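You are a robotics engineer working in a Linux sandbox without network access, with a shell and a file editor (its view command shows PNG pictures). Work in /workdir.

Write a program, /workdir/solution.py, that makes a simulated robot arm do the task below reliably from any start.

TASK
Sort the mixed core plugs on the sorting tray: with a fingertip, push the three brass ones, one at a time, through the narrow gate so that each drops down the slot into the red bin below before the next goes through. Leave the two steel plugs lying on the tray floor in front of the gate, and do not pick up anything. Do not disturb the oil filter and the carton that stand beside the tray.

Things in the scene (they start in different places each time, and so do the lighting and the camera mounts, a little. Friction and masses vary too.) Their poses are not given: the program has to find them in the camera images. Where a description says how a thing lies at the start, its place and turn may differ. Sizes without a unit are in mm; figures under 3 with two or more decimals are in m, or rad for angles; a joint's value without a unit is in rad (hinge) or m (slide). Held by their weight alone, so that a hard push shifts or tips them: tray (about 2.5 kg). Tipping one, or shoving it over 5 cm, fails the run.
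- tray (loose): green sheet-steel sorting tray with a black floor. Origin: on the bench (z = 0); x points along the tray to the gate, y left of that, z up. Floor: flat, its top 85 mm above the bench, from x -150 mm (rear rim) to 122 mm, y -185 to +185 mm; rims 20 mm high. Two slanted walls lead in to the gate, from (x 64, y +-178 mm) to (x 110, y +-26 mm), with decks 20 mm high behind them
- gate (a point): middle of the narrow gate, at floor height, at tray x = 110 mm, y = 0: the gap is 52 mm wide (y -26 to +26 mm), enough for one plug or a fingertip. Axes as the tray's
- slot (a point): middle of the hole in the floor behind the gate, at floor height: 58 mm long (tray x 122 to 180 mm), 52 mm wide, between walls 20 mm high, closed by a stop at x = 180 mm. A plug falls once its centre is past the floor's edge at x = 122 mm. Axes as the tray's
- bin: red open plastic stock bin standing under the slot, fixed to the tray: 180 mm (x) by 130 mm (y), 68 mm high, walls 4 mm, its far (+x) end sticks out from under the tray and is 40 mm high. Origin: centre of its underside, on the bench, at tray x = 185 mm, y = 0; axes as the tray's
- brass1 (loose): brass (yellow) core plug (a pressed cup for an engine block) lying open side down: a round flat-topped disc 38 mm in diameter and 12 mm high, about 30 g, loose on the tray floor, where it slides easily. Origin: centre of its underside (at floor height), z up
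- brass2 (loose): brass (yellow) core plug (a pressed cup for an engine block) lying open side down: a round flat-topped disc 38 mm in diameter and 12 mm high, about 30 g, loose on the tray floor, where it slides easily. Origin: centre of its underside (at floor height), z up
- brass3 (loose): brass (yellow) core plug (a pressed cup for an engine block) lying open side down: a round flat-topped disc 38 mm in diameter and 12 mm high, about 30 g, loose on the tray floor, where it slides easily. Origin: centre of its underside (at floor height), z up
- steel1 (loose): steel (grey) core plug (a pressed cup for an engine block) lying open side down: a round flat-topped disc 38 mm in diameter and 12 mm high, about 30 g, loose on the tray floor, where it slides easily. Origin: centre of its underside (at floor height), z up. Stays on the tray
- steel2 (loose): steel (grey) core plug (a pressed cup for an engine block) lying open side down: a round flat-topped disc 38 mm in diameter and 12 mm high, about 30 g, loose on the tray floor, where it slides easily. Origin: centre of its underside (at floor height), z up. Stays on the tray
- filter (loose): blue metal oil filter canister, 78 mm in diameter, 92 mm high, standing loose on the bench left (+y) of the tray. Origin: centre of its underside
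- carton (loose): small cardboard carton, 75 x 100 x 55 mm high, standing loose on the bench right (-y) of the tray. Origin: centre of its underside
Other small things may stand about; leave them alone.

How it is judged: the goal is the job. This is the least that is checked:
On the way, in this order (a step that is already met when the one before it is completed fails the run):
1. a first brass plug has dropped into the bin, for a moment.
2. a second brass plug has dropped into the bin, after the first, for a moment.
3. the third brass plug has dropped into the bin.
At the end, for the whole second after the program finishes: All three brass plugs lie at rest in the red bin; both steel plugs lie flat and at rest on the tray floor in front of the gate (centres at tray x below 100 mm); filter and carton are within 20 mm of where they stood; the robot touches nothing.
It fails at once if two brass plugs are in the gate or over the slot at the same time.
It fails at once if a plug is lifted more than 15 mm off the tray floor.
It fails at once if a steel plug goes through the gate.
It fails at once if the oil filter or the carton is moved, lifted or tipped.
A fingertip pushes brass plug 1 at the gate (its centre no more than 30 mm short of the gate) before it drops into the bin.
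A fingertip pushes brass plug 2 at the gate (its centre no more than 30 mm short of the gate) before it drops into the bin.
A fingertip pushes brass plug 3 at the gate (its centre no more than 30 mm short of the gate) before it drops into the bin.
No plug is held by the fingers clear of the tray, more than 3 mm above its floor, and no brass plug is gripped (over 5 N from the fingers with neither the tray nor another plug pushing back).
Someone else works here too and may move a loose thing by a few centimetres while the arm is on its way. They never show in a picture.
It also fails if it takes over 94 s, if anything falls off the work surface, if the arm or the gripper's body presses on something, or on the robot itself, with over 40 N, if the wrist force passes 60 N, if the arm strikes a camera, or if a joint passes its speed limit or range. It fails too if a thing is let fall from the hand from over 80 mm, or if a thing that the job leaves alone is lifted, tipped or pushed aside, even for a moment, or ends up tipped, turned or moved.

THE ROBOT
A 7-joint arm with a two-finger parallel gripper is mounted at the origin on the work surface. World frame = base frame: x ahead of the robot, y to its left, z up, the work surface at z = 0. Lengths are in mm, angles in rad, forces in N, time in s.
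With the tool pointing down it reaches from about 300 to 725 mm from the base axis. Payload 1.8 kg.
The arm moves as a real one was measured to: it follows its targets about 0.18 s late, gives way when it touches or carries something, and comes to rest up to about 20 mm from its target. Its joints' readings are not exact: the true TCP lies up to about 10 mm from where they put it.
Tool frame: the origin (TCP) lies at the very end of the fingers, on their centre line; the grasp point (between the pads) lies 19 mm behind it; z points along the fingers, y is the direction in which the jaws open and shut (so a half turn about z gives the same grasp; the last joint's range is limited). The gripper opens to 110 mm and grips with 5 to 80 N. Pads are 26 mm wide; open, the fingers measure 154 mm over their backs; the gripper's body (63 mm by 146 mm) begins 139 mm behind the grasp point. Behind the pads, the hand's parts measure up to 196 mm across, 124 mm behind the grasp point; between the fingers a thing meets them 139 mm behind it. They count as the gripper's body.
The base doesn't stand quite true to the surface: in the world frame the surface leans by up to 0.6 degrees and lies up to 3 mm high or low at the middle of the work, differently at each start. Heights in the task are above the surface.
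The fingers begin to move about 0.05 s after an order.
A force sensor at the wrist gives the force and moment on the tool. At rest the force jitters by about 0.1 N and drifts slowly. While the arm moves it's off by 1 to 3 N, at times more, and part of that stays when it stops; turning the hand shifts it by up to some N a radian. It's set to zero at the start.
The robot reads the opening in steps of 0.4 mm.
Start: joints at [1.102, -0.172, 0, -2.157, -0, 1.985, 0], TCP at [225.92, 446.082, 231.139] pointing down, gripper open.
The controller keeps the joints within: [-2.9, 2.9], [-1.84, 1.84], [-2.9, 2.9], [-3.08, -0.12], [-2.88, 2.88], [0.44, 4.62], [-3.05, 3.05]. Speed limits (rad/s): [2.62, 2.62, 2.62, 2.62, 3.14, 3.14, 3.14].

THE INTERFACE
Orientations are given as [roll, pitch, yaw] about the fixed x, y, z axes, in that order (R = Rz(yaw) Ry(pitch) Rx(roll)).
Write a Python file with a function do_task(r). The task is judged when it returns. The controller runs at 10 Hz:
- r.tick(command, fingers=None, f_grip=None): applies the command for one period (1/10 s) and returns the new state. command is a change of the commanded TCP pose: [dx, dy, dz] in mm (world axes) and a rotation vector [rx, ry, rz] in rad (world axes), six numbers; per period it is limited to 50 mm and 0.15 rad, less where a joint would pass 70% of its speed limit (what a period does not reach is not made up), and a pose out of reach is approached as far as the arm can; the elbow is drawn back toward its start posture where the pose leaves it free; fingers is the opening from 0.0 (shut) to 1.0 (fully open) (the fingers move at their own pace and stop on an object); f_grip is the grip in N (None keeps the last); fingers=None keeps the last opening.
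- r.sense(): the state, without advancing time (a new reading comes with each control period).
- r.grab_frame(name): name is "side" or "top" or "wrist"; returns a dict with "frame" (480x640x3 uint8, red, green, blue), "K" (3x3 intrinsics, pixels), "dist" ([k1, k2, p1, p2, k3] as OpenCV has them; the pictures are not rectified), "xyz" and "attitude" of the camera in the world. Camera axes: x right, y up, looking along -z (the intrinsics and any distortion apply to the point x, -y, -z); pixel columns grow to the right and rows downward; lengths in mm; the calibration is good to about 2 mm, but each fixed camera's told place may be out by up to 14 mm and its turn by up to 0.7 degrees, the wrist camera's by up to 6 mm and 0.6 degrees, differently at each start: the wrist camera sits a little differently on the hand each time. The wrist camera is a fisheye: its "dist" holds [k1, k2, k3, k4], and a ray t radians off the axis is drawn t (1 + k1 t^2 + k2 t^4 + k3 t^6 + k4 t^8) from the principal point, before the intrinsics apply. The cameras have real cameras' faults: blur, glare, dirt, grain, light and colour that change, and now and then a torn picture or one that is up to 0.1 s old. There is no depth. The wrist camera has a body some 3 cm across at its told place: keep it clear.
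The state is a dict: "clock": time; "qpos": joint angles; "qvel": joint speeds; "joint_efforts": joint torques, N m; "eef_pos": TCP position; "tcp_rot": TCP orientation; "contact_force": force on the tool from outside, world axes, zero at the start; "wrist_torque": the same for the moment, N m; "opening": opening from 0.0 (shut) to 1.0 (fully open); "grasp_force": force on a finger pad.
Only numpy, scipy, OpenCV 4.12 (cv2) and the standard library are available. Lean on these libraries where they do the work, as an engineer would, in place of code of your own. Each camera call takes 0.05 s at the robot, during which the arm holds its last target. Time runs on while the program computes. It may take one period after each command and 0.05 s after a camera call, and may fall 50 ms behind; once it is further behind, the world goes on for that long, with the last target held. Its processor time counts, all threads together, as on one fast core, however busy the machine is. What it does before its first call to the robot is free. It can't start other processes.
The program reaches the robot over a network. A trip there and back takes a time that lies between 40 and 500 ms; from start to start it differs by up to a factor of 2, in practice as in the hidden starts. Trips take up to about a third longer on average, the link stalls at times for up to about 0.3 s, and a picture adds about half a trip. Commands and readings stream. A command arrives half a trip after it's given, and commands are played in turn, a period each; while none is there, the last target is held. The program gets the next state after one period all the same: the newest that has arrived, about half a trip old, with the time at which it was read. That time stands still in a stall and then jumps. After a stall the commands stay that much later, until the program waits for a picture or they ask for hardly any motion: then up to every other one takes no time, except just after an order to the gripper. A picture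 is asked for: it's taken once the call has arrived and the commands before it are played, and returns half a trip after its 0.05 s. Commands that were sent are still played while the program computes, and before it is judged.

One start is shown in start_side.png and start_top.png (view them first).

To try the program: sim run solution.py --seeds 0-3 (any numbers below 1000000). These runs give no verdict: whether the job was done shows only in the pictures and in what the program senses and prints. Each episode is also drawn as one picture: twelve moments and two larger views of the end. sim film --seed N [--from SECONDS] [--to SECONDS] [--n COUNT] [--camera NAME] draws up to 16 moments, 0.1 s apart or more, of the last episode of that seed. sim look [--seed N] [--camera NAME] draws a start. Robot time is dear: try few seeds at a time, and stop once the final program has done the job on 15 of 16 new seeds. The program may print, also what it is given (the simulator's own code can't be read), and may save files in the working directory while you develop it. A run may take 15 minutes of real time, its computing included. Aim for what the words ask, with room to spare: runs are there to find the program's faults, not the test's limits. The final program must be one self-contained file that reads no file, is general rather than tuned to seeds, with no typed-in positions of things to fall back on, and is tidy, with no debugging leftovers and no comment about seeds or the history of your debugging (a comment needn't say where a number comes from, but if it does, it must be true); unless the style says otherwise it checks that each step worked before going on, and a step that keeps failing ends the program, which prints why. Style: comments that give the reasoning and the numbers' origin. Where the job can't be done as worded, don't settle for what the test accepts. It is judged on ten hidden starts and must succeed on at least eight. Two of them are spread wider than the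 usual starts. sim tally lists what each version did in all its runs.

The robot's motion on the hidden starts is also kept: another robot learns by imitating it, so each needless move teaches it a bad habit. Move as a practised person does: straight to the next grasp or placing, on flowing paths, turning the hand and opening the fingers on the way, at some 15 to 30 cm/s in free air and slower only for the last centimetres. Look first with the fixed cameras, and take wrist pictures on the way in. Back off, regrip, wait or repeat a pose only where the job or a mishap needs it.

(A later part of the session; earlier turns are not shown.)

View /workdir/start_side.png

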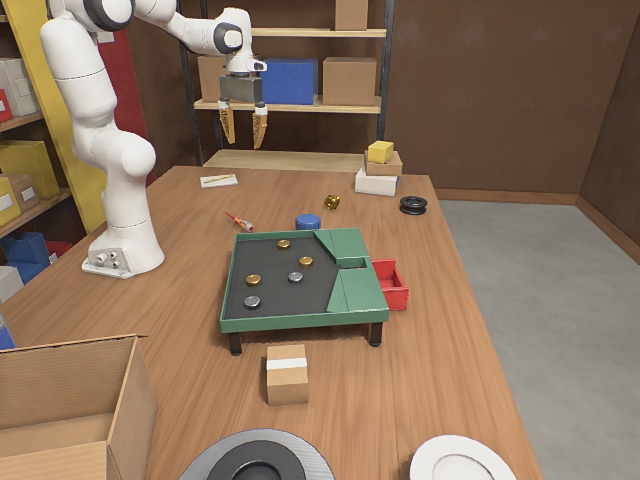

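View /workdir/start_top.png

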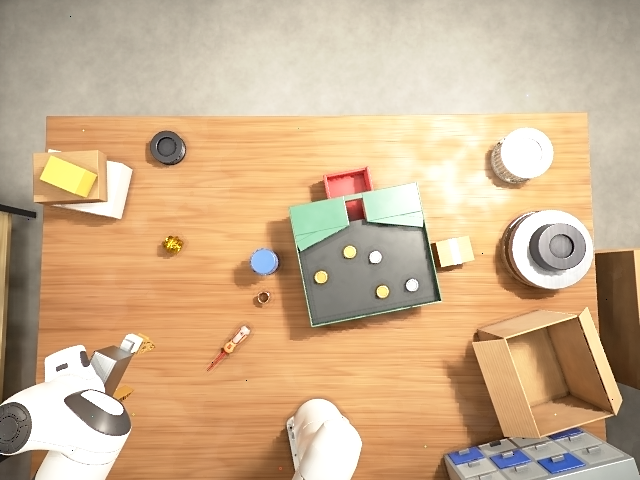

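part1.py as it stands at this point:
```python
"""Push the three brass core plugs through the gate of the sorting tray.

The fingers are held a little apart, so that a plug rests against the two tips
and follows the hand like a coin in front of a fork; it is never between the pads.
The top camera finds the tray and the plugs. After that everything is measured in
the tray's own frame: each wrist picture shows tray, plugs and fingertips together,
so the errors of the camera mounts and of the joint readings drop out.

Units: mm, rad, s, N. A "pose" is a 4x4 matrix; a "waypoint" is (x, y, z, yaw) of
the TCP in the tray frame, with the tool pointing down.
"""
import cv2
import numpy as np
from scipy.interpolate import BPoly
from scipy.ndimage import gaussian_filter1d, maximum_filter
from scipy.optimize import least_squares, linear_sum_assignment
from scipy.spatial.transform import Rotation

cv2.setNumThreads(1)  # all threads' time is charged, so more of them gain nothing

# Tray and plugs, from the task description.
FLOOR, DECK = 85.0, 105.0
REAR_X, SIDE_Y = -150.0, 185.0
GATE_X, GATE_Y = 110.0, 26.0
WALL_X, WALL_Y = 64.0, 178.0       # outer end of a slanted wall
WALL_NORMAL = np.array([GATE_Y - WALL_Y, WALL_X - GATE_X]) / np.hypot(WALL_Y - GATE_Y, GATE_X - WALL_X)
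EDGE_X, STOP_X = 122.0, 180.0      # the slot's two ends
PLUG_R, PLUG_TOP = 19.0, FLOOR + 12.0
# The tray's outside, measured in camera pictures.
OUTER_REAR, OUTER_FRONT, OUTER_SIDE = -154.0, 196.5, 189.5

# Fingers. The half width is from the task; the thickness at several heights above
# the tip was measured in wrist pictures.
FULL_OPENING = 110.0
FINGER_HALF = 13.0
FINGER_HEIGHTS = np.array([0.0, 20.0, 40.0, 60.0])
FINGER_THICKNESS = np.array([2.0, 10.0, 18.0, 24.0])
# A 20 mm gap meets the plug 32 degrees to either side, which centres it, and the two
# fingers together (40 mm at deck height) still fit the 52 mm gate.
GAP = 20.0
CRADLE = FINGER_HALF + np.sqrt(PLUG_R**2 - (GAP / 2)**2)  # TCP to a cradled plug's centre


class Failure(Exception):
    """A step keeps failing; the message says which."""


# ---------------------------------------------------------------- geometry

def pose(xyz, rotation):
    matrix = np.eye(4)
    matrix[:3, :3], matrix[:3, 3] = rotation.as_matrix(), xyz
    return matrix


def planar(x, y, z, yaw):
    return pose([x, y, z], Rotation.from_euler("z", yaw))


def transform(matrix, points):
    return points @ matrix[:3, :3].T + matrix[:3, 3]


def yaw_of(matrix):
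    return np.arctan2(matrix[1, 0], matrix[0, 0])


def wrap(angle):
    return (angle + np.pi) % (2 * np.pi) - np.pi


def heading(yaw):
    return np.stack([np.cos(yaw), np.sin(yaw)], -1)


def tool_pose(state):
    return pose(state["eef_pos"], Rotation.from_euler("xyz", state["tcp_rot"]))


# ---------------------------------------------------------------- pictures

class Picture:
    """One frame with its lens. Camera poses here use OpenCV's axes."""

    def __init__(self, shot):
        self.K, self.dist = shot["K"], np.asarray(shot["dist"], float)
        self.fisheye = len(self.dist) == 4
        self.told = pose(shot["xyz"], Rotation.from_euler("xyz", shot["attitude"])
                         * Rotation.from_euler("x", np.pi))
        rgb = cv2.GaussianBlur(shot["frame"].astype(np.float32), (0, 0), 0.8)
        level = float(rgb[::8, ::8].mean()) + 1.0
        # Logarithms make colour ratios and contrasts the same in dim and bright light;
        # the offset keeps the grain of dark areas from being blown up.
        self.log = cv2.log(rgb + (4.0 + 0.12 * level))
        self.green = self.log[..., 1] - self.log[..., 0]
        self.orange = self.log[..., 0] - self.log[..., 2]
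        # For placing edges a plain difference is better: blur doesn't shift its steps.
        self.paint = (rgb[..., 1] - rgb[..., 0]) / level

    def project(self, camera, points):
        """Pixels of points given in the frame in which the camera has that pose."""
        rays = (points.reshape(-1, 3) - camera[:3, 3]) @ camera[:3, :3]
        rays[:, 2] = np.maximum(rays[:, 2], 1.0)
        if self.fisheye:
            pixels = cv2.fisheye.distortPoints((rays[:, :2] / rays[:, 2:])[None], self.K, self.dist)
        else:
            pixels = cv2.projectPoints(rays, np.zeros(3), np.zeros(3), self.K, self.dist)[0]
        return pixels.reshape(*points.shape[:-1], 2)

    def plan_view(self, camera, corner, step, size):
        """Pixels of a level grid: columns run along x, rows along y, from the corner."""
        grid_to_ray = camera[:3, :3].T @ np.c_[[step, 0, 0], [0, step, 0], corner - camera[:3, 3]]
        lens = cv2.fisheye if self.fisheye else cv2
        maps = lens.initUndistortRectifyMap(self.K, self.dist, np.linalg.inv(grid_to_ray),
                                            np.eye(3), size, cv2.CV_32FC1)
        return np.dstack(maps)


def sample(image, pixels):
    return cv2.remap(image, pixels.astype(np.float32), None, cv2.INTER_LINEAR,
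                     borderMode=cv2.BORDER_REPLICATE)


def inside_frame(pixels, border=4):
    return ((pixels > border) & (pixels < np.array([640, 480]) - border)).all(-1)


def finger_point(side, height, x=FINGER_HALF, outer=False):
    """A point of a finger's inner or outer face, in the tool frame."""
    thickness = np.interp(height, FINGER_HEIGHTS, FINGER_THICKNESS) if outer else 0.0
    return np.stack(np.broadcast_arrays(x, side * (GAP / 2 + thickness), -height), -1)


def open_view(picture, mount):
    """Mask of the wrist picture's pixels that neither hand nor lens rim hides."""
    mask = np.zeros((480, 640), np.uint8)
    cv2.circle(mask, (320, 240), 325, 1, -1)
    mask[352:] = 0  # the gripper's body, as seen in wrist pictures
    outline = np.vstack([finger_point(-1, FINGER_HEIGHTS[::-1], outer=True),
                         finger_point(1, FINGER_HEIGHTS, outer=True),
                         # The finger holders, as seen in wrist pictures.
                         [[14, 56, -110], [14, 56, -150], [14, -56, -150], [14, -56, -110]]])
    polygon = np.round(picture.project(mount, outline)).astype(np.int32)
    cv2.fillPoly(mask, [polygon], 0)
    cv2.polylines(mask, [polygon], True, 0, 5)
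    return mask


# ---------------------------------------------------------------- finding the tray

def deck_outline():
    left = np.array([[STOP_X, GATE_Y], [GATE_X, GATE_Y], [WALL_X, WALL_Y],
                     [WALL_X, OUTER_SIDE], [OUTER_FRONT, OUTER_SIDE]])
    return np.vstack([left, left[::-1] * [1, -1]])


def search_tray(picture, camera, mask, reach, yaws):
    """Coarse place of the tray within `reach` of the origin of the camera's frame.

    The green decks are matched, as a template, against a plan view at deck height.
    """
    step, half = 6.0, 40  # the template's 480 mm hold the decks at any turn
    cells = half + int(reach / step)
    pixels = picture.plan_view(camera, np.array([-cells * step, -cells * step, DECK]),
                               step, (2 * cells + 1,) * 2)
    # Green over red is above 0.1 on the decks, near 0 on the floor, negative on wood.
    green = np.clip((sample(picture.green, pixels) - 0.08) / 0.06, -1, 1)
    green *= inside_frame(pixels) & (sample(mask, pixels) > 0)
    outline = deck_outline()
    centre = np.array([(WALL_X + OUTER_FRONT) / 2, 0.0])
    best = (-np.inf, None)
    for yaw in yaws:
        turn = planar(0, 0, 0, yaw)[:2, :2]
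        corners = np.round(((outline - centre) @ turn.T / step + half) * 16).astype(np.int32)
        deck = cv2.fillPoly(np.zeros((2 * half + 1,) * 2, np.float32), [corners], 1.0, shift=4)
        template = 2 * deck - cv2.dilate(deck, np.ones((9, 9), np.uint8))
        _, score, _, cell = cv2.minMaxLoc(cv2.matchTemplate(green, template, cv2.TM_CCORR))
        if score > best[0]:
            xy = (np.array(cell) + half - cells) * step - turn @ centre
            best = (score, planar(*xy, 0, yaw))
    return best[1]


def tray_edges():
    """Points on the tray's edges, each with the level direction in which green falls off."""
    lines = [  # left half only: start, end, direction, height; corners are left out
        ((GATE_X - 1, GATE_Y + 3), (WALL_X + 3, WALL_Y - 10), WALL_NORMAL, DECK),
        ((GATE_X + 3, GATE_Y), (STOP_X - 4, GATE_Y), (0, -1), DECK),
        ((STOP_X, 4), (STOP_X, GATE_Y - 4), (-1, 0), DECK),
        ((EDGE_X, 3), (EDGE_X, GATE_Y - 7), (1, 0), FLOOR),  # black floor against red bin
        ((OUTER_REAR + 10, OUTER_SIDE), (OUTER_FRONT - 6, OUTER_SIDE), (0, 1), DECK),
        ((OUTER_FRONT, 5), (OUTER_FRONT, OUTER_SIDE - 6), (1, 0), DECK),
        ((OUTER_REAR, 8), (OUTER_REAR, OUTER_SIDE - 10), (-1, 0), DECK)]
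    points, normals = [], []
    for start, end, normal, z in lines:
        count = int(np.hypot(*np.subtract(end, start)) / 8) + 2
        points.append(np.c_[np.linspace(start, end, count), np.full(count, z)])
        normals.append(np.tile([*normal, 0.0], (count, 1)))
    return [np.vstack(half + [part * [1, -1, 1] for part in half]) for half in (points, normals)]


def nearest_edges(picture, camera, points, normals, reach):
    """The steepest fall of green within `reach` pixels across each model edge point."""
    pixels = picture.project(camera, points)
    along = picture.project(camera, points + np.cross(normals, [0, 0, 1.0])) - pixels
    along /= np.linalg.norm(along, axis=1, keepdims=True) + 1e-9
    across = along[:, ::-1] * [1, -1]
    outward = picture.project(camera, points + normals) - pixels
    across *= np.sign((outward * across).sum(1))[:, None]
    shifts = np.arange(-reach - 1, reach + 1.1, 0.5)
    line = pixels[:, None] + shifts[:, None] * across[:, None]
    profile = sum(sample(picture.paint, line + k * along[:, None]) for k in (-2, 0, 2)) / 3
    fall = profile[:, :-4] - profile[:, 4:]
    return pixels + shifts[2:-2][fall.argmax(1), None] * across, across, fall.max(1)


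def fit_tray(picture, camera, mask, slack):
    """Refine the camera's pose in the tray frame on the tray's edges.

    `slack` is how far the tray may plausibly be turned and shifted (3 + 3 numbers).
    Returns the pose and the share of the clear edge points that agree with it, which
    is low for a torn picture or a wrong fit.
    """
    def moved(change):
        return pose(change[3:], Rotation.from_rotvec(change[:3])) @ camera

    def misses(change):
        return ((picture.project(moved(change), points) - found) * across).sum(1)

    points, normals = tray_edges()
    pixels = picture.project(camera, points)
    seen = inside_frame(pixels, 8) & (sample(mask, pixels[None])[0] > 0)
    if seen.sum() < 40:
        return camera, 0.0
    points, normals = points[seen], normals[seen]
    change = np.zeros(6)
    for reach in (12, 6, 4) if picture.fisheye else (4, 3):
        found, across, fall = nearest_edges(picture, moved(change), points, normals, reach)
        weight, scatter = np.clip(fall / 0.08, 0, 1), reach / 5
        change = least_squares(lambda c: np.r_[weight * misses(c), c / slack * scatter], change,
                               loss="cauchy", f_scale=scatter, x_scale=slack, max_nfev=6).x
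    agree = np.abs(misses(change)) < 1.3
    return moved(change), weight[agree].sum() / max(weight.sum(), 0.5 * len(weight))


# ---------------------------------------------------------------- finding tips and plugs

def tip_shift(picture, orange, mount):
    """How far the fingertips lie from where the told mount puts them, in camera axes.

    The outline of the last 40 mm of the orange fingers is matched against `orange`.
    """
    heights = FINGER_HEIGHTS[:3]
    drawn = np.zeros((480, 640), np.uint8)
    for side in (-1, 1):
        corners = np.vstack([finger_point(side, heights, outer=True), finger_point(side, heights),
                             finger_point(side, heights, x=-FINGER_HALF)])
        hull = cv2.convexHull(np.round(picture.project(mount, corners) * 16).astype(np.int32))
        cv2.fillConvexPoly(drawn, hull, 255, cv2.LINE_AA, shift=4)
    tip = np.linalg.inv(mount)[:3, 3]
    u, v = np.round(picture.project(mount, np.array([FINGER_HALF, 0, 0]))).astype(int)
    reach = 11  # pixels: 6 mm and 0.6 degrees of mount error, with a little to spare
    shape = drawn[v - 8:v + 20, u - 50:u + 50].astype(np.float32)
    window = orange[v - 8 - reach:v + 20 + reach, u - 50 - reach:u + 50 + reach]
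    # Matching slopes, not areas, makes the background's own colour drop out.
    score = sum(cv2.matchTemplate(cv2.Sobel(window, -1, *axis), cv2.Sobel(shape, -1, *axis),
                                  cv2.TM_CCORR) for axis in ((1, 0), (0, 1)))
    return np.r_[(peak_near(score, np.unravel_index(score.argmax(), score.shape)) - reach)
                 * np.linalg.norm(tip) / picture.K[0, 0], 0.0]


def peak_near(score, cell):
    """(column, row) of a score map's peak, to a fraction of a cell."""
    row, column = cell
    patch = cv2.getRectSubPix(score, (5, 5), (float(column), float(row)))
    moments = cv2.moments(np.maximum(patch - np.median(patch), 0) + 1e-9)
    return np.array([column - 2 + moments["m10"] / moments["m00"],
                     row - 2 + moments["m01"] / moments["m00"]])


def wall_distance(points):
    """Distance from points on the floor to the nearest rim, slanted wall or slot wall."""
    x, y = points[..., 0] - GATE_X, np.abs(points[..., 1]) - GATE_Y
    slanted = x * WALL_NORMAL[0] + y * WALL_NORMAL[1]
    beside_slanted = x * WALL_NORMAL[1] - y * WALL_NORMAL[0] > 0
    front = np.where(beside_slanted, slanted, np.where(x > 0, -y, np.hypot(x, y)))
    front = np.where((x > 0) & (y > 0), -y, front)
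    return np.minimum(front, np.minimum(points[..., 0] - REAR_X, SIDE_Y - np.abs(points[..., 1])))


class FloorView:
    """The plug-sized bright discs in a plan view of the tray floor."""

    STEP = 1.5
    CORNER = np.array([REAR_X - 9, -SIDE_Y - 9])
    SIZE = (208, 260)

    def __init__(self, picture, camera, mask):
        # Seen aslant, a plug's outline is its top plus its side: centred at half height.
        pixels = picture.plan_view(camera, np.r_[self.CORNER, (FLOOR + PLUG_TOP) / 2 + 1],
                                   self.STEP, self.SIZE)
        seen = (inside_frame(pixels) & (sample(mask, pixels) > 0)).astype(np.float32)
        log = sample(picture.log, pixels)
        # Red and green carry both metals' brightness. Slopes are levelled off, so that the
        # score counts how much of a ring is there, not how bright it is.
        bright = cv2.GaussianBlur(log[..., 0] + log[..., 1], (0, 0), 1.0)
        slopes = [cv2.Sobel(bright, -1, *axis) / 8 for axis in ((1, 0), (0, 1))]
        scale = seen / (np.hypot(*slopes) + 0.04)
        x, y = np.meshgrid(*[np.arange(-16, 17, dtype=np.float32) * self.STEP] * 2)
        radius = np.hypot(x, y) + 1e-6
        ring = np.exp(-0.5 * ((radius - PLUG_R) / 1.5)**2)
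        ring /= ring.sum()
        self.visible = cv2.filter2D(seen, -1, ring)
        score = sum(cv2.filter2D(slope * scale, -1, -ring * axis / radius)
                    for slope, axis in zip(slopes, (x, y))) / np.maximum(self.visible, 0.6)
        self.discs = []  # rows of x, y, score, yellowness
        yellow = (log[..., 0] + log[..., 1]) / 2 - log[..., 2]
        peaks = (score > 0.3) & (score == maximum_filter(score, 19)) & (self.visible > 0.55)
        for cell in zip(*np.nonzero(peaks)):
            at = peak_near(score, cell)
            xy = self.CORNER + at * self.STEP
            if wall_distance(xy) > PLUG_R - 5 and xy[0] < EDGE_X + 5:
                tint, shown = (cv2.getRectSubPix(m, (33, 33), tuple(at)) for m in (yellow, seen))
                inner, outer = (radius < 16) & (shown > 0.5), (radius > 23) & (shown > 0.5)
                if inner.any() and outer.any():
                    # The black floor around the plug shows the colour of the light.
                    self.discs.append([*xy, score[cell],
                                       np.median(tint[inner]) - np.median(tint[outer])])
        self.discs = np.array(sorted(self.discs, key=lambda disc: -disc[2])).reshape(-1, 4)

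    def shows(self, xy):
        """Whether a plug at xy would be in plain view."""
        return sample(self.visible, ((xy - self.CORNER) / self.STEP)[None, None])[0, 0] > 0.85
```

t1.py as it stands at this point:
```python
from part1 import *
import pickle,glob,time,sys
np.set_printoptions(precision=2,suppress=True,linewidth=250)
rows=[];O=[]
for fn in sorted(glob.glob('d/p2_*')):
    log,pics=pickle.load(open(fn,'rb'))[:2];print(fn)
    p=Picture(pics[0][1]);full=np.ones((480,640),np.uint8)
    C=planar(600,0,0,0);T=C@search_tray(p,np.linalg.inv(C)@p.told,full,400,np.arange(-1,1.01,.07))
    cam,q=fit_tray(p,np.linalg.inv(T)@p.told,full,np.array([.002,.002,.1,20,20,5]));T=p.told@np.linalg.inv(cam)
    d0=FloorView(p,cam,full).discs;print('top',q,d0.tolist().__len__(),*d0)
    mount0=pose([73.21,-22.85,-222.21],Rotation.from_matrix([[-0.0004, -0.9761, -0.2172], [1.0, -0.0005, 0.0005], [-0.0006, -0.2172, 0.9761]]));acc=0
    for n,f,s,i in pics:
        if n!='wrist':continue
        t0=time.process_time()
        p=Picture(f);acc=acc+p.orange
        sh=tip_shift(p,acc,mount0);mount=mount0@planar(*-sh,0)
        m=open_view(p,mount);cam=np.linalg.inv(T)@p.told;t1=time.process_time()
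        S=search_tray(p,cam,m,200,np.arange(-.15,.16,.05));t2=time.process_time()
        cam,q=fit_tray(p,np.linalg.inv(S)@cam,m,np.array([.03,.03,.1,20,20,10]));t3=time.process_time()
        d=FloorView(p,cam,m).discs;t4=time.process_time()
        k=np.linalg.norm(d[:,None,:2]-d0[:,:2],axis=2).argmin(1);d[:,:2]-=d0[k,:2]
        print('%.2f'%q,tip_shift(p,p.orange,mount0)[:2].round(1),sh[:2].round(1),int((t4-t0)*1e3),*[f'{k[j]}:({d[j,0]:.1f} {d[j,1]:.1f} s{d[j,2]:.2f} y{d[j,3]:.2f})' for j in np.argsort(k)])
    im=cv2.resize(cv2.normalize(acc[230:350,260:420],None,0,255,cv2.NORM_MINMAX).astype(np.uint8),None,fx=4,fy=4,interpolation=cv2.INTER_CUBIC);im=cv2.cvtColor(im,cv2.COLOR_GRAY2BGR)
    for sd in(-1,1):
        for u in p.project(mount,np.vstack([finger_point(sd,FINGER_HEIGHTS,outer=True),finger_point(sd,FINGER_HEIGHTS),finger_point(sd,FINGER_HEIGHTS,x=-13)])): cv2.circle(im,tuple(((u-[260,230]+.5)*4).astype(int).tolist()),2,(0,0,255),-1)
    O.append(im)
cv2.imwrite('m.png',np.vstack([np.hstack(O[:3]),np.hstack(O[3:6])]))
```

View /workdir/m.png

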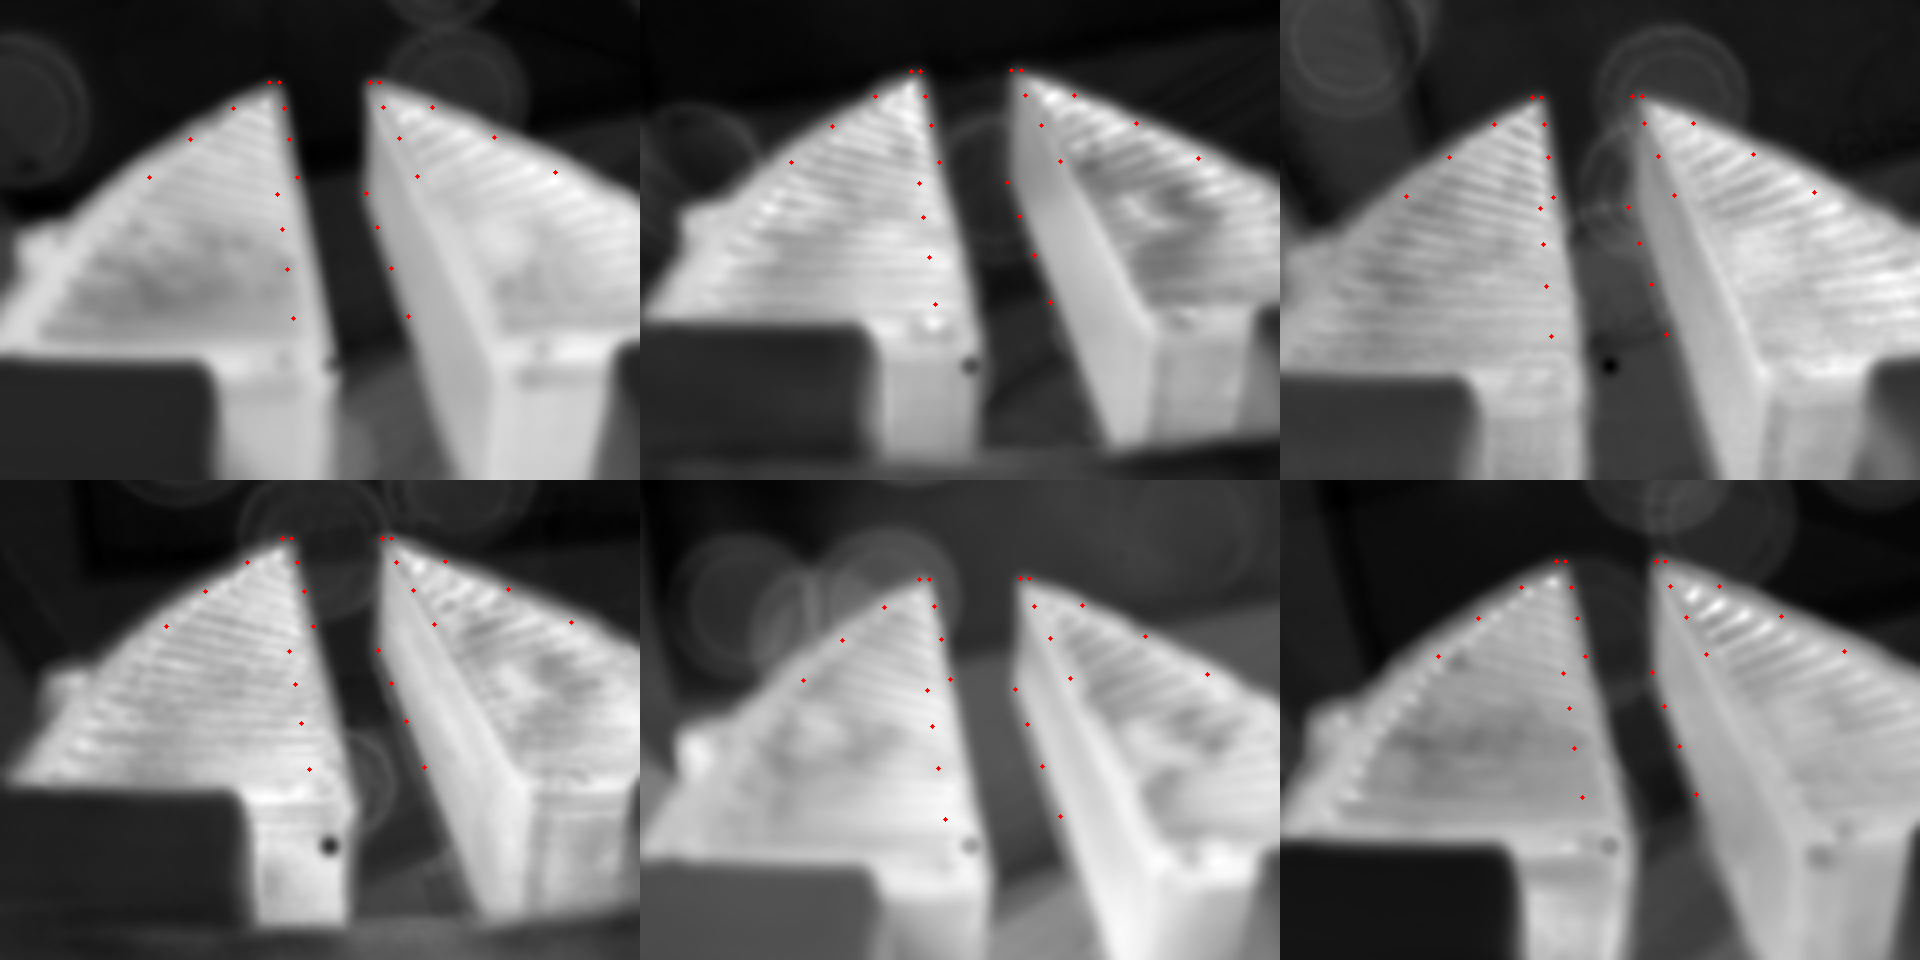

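```bash
cd /workdir; python3 - <<'E'
s=open('part1.py').read()
s=s.replace("[2.0, 10.0, 18.0, 24.0]","[1.5, 10.5, 19.5, 27.0]")
s=s.replace("""        # Seen aslant, a plug's outline is its top plus its side: centred at half height.
""","""        # A plug's clearest outline is the rounded edge just below its top.
""").replace("np.r_[self.CORNER, (FLOOR + PLUG_TOP) / 2 + 1],\n                                   self","np.r_[self.CORNER, PLUG_TOP - 1], self")
s=s.replace("score > 0.3","score > 0.5").replace("(12, 6, 4) if","(14, 12, 8, 5, 3) if").replace("max_nfev=6","max_nfev=5")
open('part1.py','w').write(s)
E
sed -i 's/.002,.002,.1,20,20,5/.002,.002,.1,20,20,.5/' t1.py; OMP_NUM_THREADS=1 python3 t1.py | cut -c1-190
cat > t3.py <<'E'
import numpy as np,pickle,glob
from scipy.spatial.transform import Rotation as R
from scipy.optimize import least_squares
np.set_printoptions(precision=2,suppress=True,linewidth=200)
DH=[(0,333,0),(0,0,-1),(0,316,1),(82.5,0,1),(-82.5,384,-1),(0,0,1),(88,0,1)]
def jac(q,p):
    M=np.eye(3);o=np.zeros(3);J=[]
    for (a,d,al),th in zip(DH,q):
        o=o+M[:,0]*a;M=M@R.from_euler('x',al*np.pi/2).as_matrix();o=o+M[:,2]*d;M=M@R.from_euler('z',th).as_matrix()
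        J.append(np.r_[np.cross(M[:,2],p-o)/1000,M[:,2]])
    return np.array(J).T
runs=[]
for fn in sorted(glob.glob('d/p2_*')):
    log,pics,T=pickle.load(open(fn,'rb'))
    t=np.array([l[2]['clock'] for l in log]);c=np.array([[*l[0],l[1]] for l in log])
    pi=sorted({p[3] for p in pics})+[len(log)];ts=t.copy()
    for a,b in zip(pi[:-1],pi[1:]):
        if b>a: k=np.arange(b-a)*.1;ts[a:b]=np.median(t[a:b]-k)+k
    tt=np.c_[ts-.0999,ts].ravel();cc=np.stack([np.r_[c[:1],c[:-1]],c],1).reshape(-1,4)
    S=[l[2] for l in log];J=np.array([jac(s['qpos'],s['eef_pos']) for s in S]);qd=np.array([s['qvel'] for s in S])
    P=np.array([s['eef_pos'] for s in S]);Rr=R.from_euler('xyz',[s['tcp_rot'] for s in S])
    qdd=np.gradient(qd,t+np.arange(len(t))*1e-3,axis=0)
    ok=(np.linalg.norm(np.einsum('nij,nj->ni',J,qd)[:,:3],axis=1)>.02)&(np.arange(len(t))>20)
    runs.append((t,tt,cc,J,qd,P,Rr,ok,qdd))
def res(x,mode):
    out=[]
    for i,(t,tt,cc,J,qd,P,Rr,ok,qdd) in enumerate(runs):
        c=np.array([np.interp(t-x[i],tt,cc[:,k]) for k in range(4)]).T
        e=np.c_[(c[:,:3]-P)/1000,(R.from_euler('xyz',np.c_[np.full(len(t),np.pi),0*t,c[:,3]])*Rr.inv()).as_rotvec()]
        y=x[8:];sg=np.tanh(qd/.02)
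        if mode==0: dq=y[:7]*qd+y[7:14]*sg/100
        else:
            K=np.diag([40,30,50,25,35,25,10.])+np.einsum('nki,k,nkj->nij',J,np.repeat(y[14:16]*[100,10],3),J)
            dq=np.linalg.solve(K,(y[:7]*qd+y[7:14]*sg+np.einsum('nki,k,nkj,nj->ni',J,np.repeat(y[16:18]*10,3),J,qd))[...,None])[...,0]
        r=e-np.einsum('nij,nj->ni',J,dq)
        r[:,:3]-=y[-1]*np.einsum('nij,nj->ni',J,qdd)[:,:3]/100
        out.append(r[ok]*[1000,1000,1000,100,100,100])
    return np.vstack(out)
for mode,x0 in((0,[.2]*7+[.5]*7+[1]),(1,[4,6,5,5,3,2,1]+[.5]*7+[4,1.5,3.7,.2,1])):
    f=least_squares(lambda x:res(x,mode).ravel(),np.r_[[.1]*8,x0],loss='soft_l1');print(f.x[:8],f.x[8:]);r=res(f.x,mode);print(r.std(0),np.median(abs(r),0),r.mean(0))
print(np.array([l[2]['qpos'] for l in log[::10]]))
E
OMP_NUM_THREADS=1 python3 t3.py
```

```text
d/p2_389027.pk
top 0.99211544 5 [-98.09  35.43   0.85   0.29] [-61.99 138.07   0.85   0.32] [ 23.74 125.71   0.84  -0.05] [ 27.17 -76.72   0.84   0.27] [-35.14 -54.19   0.83  -0.05]
0.99 [-1.2 -0.6] [-1.2 -0.6] 79 0:(-1.8 0.1 s0.85 y0.63) 1:(-2.1 0.4 s0.82 y0.58) 2:(-1.6 0.3 s0.82 y0.04) 3:(0.0 -1.0 s0.86 y0.62) 4:(-0.8 -0.9 s0.84 y0.03)
0.97 [-1.5  0.7] [-1.3 -0.1] 84 1:(-1.7 0.1 s0.78 y0.55) 2:(-1.5 0.0 s0.76 y0.04) 3:(-0.2 -1.1 s0.83 y0.61) 4:(-0.9 -1.5 s0.80 y0.03)
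1.00 [-1.4 -0.9] [-1.3 -0.5] 89 2:(-2.1 0.1 s0.79 y0.04) 3:(-0.6 -1.0 s0.84 y0.65)
0.98 [-1.3 -0.9] [-1.3 -0.6] 77 2:(-1.5 -0.0 s0.81 y0.05)
0.97 [-0.8 -0.7] [-1.2 -0.6] 80 0:(-1.5 2.0 s0.85 y0.56) 1:(-0.8 0.9 s0.89 y0.65) 2:(-1.8 0.3 s0.85 y0.04) 3:(0.5 -0.7 s0.82 y0.66) 4:(0.2 -1.0 s0.74 y0.03)
0.99 [-1.  -0.8] [-1.2 -0.6] 78 0:(-1.8 0.8 s0.81 y0.59) 1:(-1.3 -0.0 s0.88 y0.64) 2:(-0.2 1.4 s0.85 y0.02) 3:(-0.5 -0.8 s0.79 y0.57) 4:(-1.1 -0.7 s0.75 y0.04)
d/p2_409882.pk
top 0.9961758 5 [  8.28 133.64   0.87   0.36] [-30.19  21.38   0.86   0.36] [-97.12 -48.47   0.85   0.32] [-48.43 -87.72   0.83  -0.08] [ 36.94 -88.79   0.82  -0.08]
0.82 [-0.5 -3. ] [-0.5 -3. ] 91 0:(-2.1 1.4 s0.86 y0.53) 1:(-1.1 0.4 s0.84 y0.45) 2:(-2.0 0.3 s0.83 y0.40) 3:(-1.0 -0.0 s0.84 y-0.06) 4:(-0.6 -0.0 s0.86 y-0.05)
0.87 [-0.3 -3.1] [-0.4 -3.1] 88 0:(-1.7 1.0 s0.82 y0.54) 1:(-1.7 -0.1 s0.78 y0.39) 2:(-2.6 -0.7 s0.71 y0.07) 3:(-1.7 -0.5 s0.78 y-0.07) 4:(-1.8 -0.2 s0.81 y-0.06)
0.84 [-1.2 -3. ] [-0.5 -3. ] 91 0:(-1.9 1.7 s0.83 y0.52) 3:(-4.1 0.9 s0.79 y-0.08) 4:(-1.8 -0.2 s0.81 y-0.07)
0.91 [-0.3 -2.7] [-0.4 -2.9] 87 0:(-1.8 1.0 s0.85 y0.61)
0.84 [-1.7 -3.1] [-0.7 -2.9] 89 0:(-3.5 1.1 s0.87 y0.55) 1:(-1.1 -0.9 s0.85 y0.48) 2:(-1.6 -2.3 s0.82 y0.18) 4:(0.3 -1.0 s0.77 y-0.06)
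0.96 [-0.4 -2.4] [-0.7 -2.8] 87 0:(-1.4 1.9 s0.84 y0.57) 1:(-1.4 0.4 s0.82 y0.50) 2:(-2.2 0.3 s0.80 y0.44) 3:(-1.2 0.2 s0.79 y-0.04) 4:(-0.7 0.3 s0.77 y-0.06)
d/p2_410140.pk
top 1.0 5 [  22.1  -120.38    0.84   -0.01] [ 28.02 118.94   0.83   0.36] [-60.13 -88.82   0.83   0.32] [-22.26  50.66   0.82   0.34] [-84.78  21.97   0.8    0.02]
0.99 [-5.1  2.8] [-5.1  2.8] 90 0:(0.4 -1.1 s0.87 y0.01) 1:(-0.1 0.5 s0.85 y0.72) 1:(-126.5 41.4 s0.56 y0.01) 2:(-0.8 -0.6 s0.86 y0.76) 3:(0.2 0.1 s0.79 y0.80) 4:(-0.9 -0.1 s0.84 y-0.02)
0.93 [-5.  3.] [-5.   2.8] 80 0:(0.3 -0.9 s0.85 y0.02) 1:(0.1 0.4 s0.79 y0.69) 2:(-1.0 -0.6 s0.85 y0.75) 3:(-0.3 0.1 s0.80 y0.74) 4:(-0.8 0.1 s0.81 y-0.02)
0.95 [-5.8  2.8] [-5.2  2.8] 75 0:(-1.4 -0.4 s0.87 y0.00) 1:(-1.1 0.3 s0.78 y0.57) 1:(-46.5 41.6 s0.55 y-0.02) 2:(-2.4 0.5 s0.89 y0.77)
1.00 [-4.5  2.6] [-5.1  2.8] 87 0:(-2.7 0.7 s0.91 y0.00) 1:(-4.2 42.2 s0.55 y-0.02)
0.71 [-4.1  2.6] [-4.9  2.8] 53 0:(4.9 -1.8 s0.77 y-0.02) 0:(3.4 43.5 s0.51 y-0.00) 1:(6.1 0.3 s0.84 y0.62) 3:(5.2 1.5 s0.83 y0.58) 4:(2.8 2.0 s0.87 y-0.02)
0.69 [-6.7  4.5] [-4.9  2.8] 88 0:(9.6 -2.2 s0.77 y-0.01) 0:(-32.2 20.2 s0.53 y0.00) 1:(10.7 1.9 s0.86 y0.74) 3:(9.6 2.9 s0.83 y0.66) 4:(5.5 2.5 s0.88 y-0.07) 4:(-40.5 111.6 s0.57 y0.00) 4:(
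d/p2_414275.pk
top 0.9842517 5 [ 3.38 14.32  0.82  0.25] [-76.42  24.55   0.8    0.03] [-29.79 -72.01   0.8    0.25] [  25.83 -122.59    0.79    0.05] [-68.84 105.32   0.78   0.25]
0.68 [ 1.1 -6.3] [ 1.1 -6.3] 78 0:(2.5 -5.5 s0.90 y0.77) 1:(-0.1 -5.1 s0.87 y-0.07) 2:(0.6 -5.6 s0.91 y0.82) 3:(1.7 -5.3 s0.88 y-0.06) 4:(-0.3 -1.4 s0.89 y0.77) 4:(-59.3 52.4 s0.54 y-0.01)
0.67 [ 1.1 -5.1] [ 1.1 -5.7] 75 0:(6.1 -0.0 s0.84 y0.75) 1:(6.0 -0.1 s0.81 y-0.07) 2:(5.8 -1.6 s0.89 y0.75) 3:(6.8 -2.2 s0.86 y-0.06) 4:(5.4 1.5 s0.76 y0.74)
0.89 [ 1.6 -5.1] [ 1.3 -5.4] 87 0:(-2.0 -0.4 s0.79 y0.83) 2:(-3.3 -0.8 s0.88 y0.70) 2:(11.7 41.5 s0.52 y-0.01) 3:(-0.7 -2.1 s0.85 y-0.06)
0.98 [ 1.6 -5.4] [ 1.4 -5.4] 76 4:(103.1 56.6 s0.52 y0.00)
0.72 [ 3.4 -6.3] [ 1.5 -5.4] 86 0:(6.3 1.1 s0.87 y0.75) 1:(3.5 4.0 s0.88 y-0.05) 3:(5.4 -2.4 s0.77 y-0.06) 4:(3.9 6.6 s0.87 y0.42) 4:(3.5 51.3 s0.52 y-0.01)
0.88 [ 2.1 -5.5] [ 1.6 -5.4] 77 0:(-0.5 0.3 s0.85 y0.75) 1:(-1.3 0.7 s0.77 y-0.05) 2:(-1.2 -0.6 s0.81 y0.78) 3:(0.3 -1.5 s0.71 y-0.05) 4:(-1.2 2.2 s0.78 y0.52) 4:(-52.6 39.5 s0.59 y-0.03) 4:
d/p2_416198.pk
top 0.98818624 5 [-46.43 -61.87   0.88   0.3 ] [  35.19 -110.75    0.87   -0.05] [25.59 88.19  0.87  0.27] [-66.67  97.31   0.86   0.25] [-80.3   21.49   0.86  -0.03]
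0.96 [1.3 3.2] [1.3 3.2] 74 0:(-0.3 -0.3 s0.83 y0.47) 1:(0.5 -0.7 s0.83 y0.06) 2:(-0.3 0.4 s0.85 y0.46) 3:(-1.3 0.9 s0.85 y0.43) 4:(-1.3 0.5 s0.77 y-0.01)
0.98 [0.5 3.1] [0.9 3.2] 82 0:(-0.4 -1.3 s0.81 y0.53) 1:(-0.2 -0.9 s0.81 y0.05) 2:(-0.3 -0.2 s0.80 y0.40) 4:(-0.7 0.4 s0.76 y0.04)
0.98 [1.2 3.6] [1.  3.3] 81 1:(-0.4 -1.5 s0.73 y0.05) 2:(-1.8 -0.7 s0.83 y0.38)
0.95 [1.2 3.2] [1.  3.3] 80
0.87 [1.3 3.8] [1.  3.4] 74 1:(0.8 -0.7 s0.76 y0.01) 2:(0.1 0.4 s0.55 y0.04) 3:(-0.7 1.8 s0.78 y0.20) 4:(0.3 1.7 s0.80 y0.06)
0.98 [1.  3.1] [1.  3.3] 68 0:(0.0 -0.2 s0.82 y0.47) 1:(0.4 -0.6 s0.79 y0.05) 2:(0.6 -0.2 s0.70 y0.17) 4:(-0.5 0.3 s0.70 y0.03)
d/p2_418157.pk
top 0.996063 5 [15.18 -4.78  0.85  0.37] [ -38.91 -103.4     0.84    0.4 ] [ -8.36 137.74   0.84  -0.02] [-52.74  62.33   0.84  -0.02] [-77.65  -9.76   0.83   0.4 ]
0.96 [ 0.2 -0.6] [ 0.2 -0.6] 67 0:(-0.4 -0.6 s0.84 y0.67) 1:(-0.6 -1.5 s0.84 y0.68) 2:(48.9 18.3 s0.50 y-0.00) 2:(-1.3 1.6 s0.81 y-0.01) 3:(-1.2 -0.0 s0.83 y-0.00) 4:(-1.2 -0.5 s0.83 y0.69)
0.99 [ 0.4 -1.1] [ 0.3 -1. ] 56 0:(-0.6 -0.5 s0.80 y0.67) 1:(-1.2 -1.1 s0.85 y0.69) 2:(-1.0 1.5 s0.77 y-0.01) 2:(48.8 14.6 s0.54 y-0.00) 3:(-1.5 0.4 s0.74 y-0.00) 4:(-1.3 -0.4 s0.79 y0.68)
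0.98 [0.  0.9] [ 0.3 -0.4] 77 0:(-2.6 0.4 s0.82 y0.68) 1:(-2.4 -0.3 s0.87 y0.71) 2:(-1.9 1.7 s0.86 y-0.01) 2:(-44.5 15.6 s0.51 y-0.02)
0.98 [ 0.3 -1. ] [ 0.3 -0.5] 69 2:(-1.0 1.4 s0.88 y0.01)
0.87 [ 1.3 -1.8] [ 0.3 -1.1] 80 0:(-1.1 -0.3 s0.80 y0.64) 2:(-2.1 2.0 s0.89 y-0.01) 3:(-1.6 0.6 s0.85 y-0.01) 4:(-1.7 0.3 s0.82 y0.66)
0.97 [ 0.7 -1.8] [ 0.3 -1.2] 78 0:(-1.1 -0.1 s0.79 y0.61) 1:(-1.0 -0.5 s0.81 y0.67) 2:(-0.9 2.6 s0.86 y-0.02) 3:(-1.3 0.8 s0.82 y-0.01) 4:(-1.7 0.4 s0.77 y0.66)
d/p2_440166.pk
top 1.0 5 [12.07 90.44  0.87 -0.05] [-55.31 -70.77   0.87  -0.05] [ 25.81 -32.12   0.85   0.39] [-55.26  71.85   0.85   0.41] [-97.89  -4.54   0.84   0.38]
0.79 [-1.9  1.7] [-1.9  1.7] 78 0:(-0.4 1.1 s0.80 y-0.03) 1:(-0.5 0.1 s0.79 y-0.03) 2:(-0.1 0.2 s0.83 y0.46) 3:(-0.8 1.2 s0.77 y0.39) 4:(-0.7 0.8 s0.64 y0.08)
0.68 [-1.9  1.6] [-1.9  1.7] 81 0:(5.7 1.2 s0.77 y-0.03) 1:(5.8 0.1 s0.72 y-0.03) 2:(6.2 0.4 s0.79 y0.42) 3:(5.2 1.6 s0.74 y0.48)
0.89 [-2.   1.7] [-1.9  1.7] 87 0:(-1.3 0.8 s0.85 y-0.03) 2:(-0.4 0.7 s0.71 y0.20)
0.97 [-2.   1.9] [-1.9  1.7] 79
0.82 [-2.1  2.1] [-2.   1.8] 84 0:(-1.0 0.9 s0.84 y-0.03) 2:(1.0 0.3 s0.75 y0.60) 3:(-0.7 1.4 s0.85 y0.57) 4:(-0.9 1.2 s0.83 y0.40)
0.98 [-2.4  2.1] [-2.1  1.8] 82 0:(-0.8 1.3 s0.76 y-0.03) 1:(-0.5 0.7 s0.74 y-0.03) 2:(0.4 1.0 s0.76 y0.60) 3:(-1.3 1.4 s0.80 y0.57) 4:(-1.1 1.4 s0.77 y0.47)
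d/p2_446448.pk
top 0.99604964 5 [-40.95  22.61   0.86  -0.05] [-53.33 -74.76   0.86  -0.07] [25.61 36.99  0.86  0.39] [   6.17 -120.04    0.85    0.36] [-71.69 117.82   0.82   0.35]
0.93 [2.2 1.2] [2.2 1.2] 80 0:(-1.2 -0.2 s0.78 y-0.00) 1:(-0.0 -0.9 s0.84 y-0.01) 2:(-0.5 -0.2 s0.79 y0.31) 3:(0.8 -1.0 s0.85 y0.49) 4:(-2.5 0.7 s0.77 y0.27)
0.98 [2.3 1.7] [2.3 1.4] 79 0:(-0.4 0.2 s0.73 y0.00) 1:(-0.3 -1.1 s0.82 y-0.00) 2:(0.1 -0.1 s0.76 y0.46) 3:(0.7 -0.9 s0.83 y0.53) 4:(-2.5 0.4 s0.72 y0.32)
0.92 [2.3 1.4] [2.3 1.4] 95 2:(-1.3 0.1 s0.76 y0.43) 3:(-0.9 -0.7 s0.77 y0.33)
0.98 [2.1 0.9] [2.2 1.3] 88
0.65 [1.9 1.3] [2.2 1.3] 78 0:(-4.8 2.5 s0.71 y0.00) 2:(6.1 4.7 s0.74 y0.46) 3:(-7.0 1.2 s0.79 y0.47) 4:(-4.8 0.3 s0.74 y0.36)
0.96 [2.5 1.4] [2.2 1.3] 89 0:(-0.9 0.4 s0.78 y-0.01) 1:(-1.8 -0.5 s0.79 y0.00) 2:(-0.8 0.6 s0.78 y0.50) 3:(0.3 -0.8 s0.77 y0.52) 4:(-1.2 0.5 s0.80 y0.53)
[0.17 0.2  0.19 0.17 0.2  0.19 0.18 0.19] [ 0.03  0.16  0.05  0.14 -0.09  0.16  0.06  0.41  0.1   0.45  0.74  2.13  1.65  2.01  0.71]
[3.06 3.13 3.48 0.67 1.02 1.36] [1.92 1.56 2.39 0.61 0.62 0.72] [ 1.13  0.67  1.43  0.31 -0.23 -0.61]
[0.16 0.17 0.18 0.15 0.18 0.17 0.17 0.18] [ 6.83  5.21  7.84  5.7  -0.54  3.34  0.72  0.15  0.2   0.25  0.38  0.77  0.7   0.25  0.07  0.21 -0.78  0.03  1.29]
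[2.93 3.03 2.46 0.7  0.74 1.3 ] [1.53 1.63 1.54 0.54 0.6  0.63] [ 0.62  0.67  1.55  0.22 -0.33 -0.47]
[[ 1.1  -0.17  0.   -2.16 -0.    1.99  0.  ]
 [ 1.01 -0.23 -0.05 -2.25 -0.    1.99  0.16]
 [ 0.69 -0.34 -0.16 -2.43 -0.05  2.07  0.61]
 [ 0.48 -0.28 -0.18 -2.48 -0.06  2.19  0.81]
 [ 0.43 -0.23 -0.14 -2.5  -0.06  2.26  0.79]
 [ 0.3   0.03 -0.18 -2.22 -0.01  2.26  0.32]
 [ 0.21  0.14 -0.15 -2.08  0.01  2.24  0.16]
 [ 0.05 -0.25 -0.2  -2.51 -0.06  2.24 -0.82]
 [ 0.01 -0.28 -0.15 -2.55 -0.06  2.26 -0.87]
 [ 0.01 -0.13 -0.03 -2.4  -0.01  2.26 -0.54]]
```

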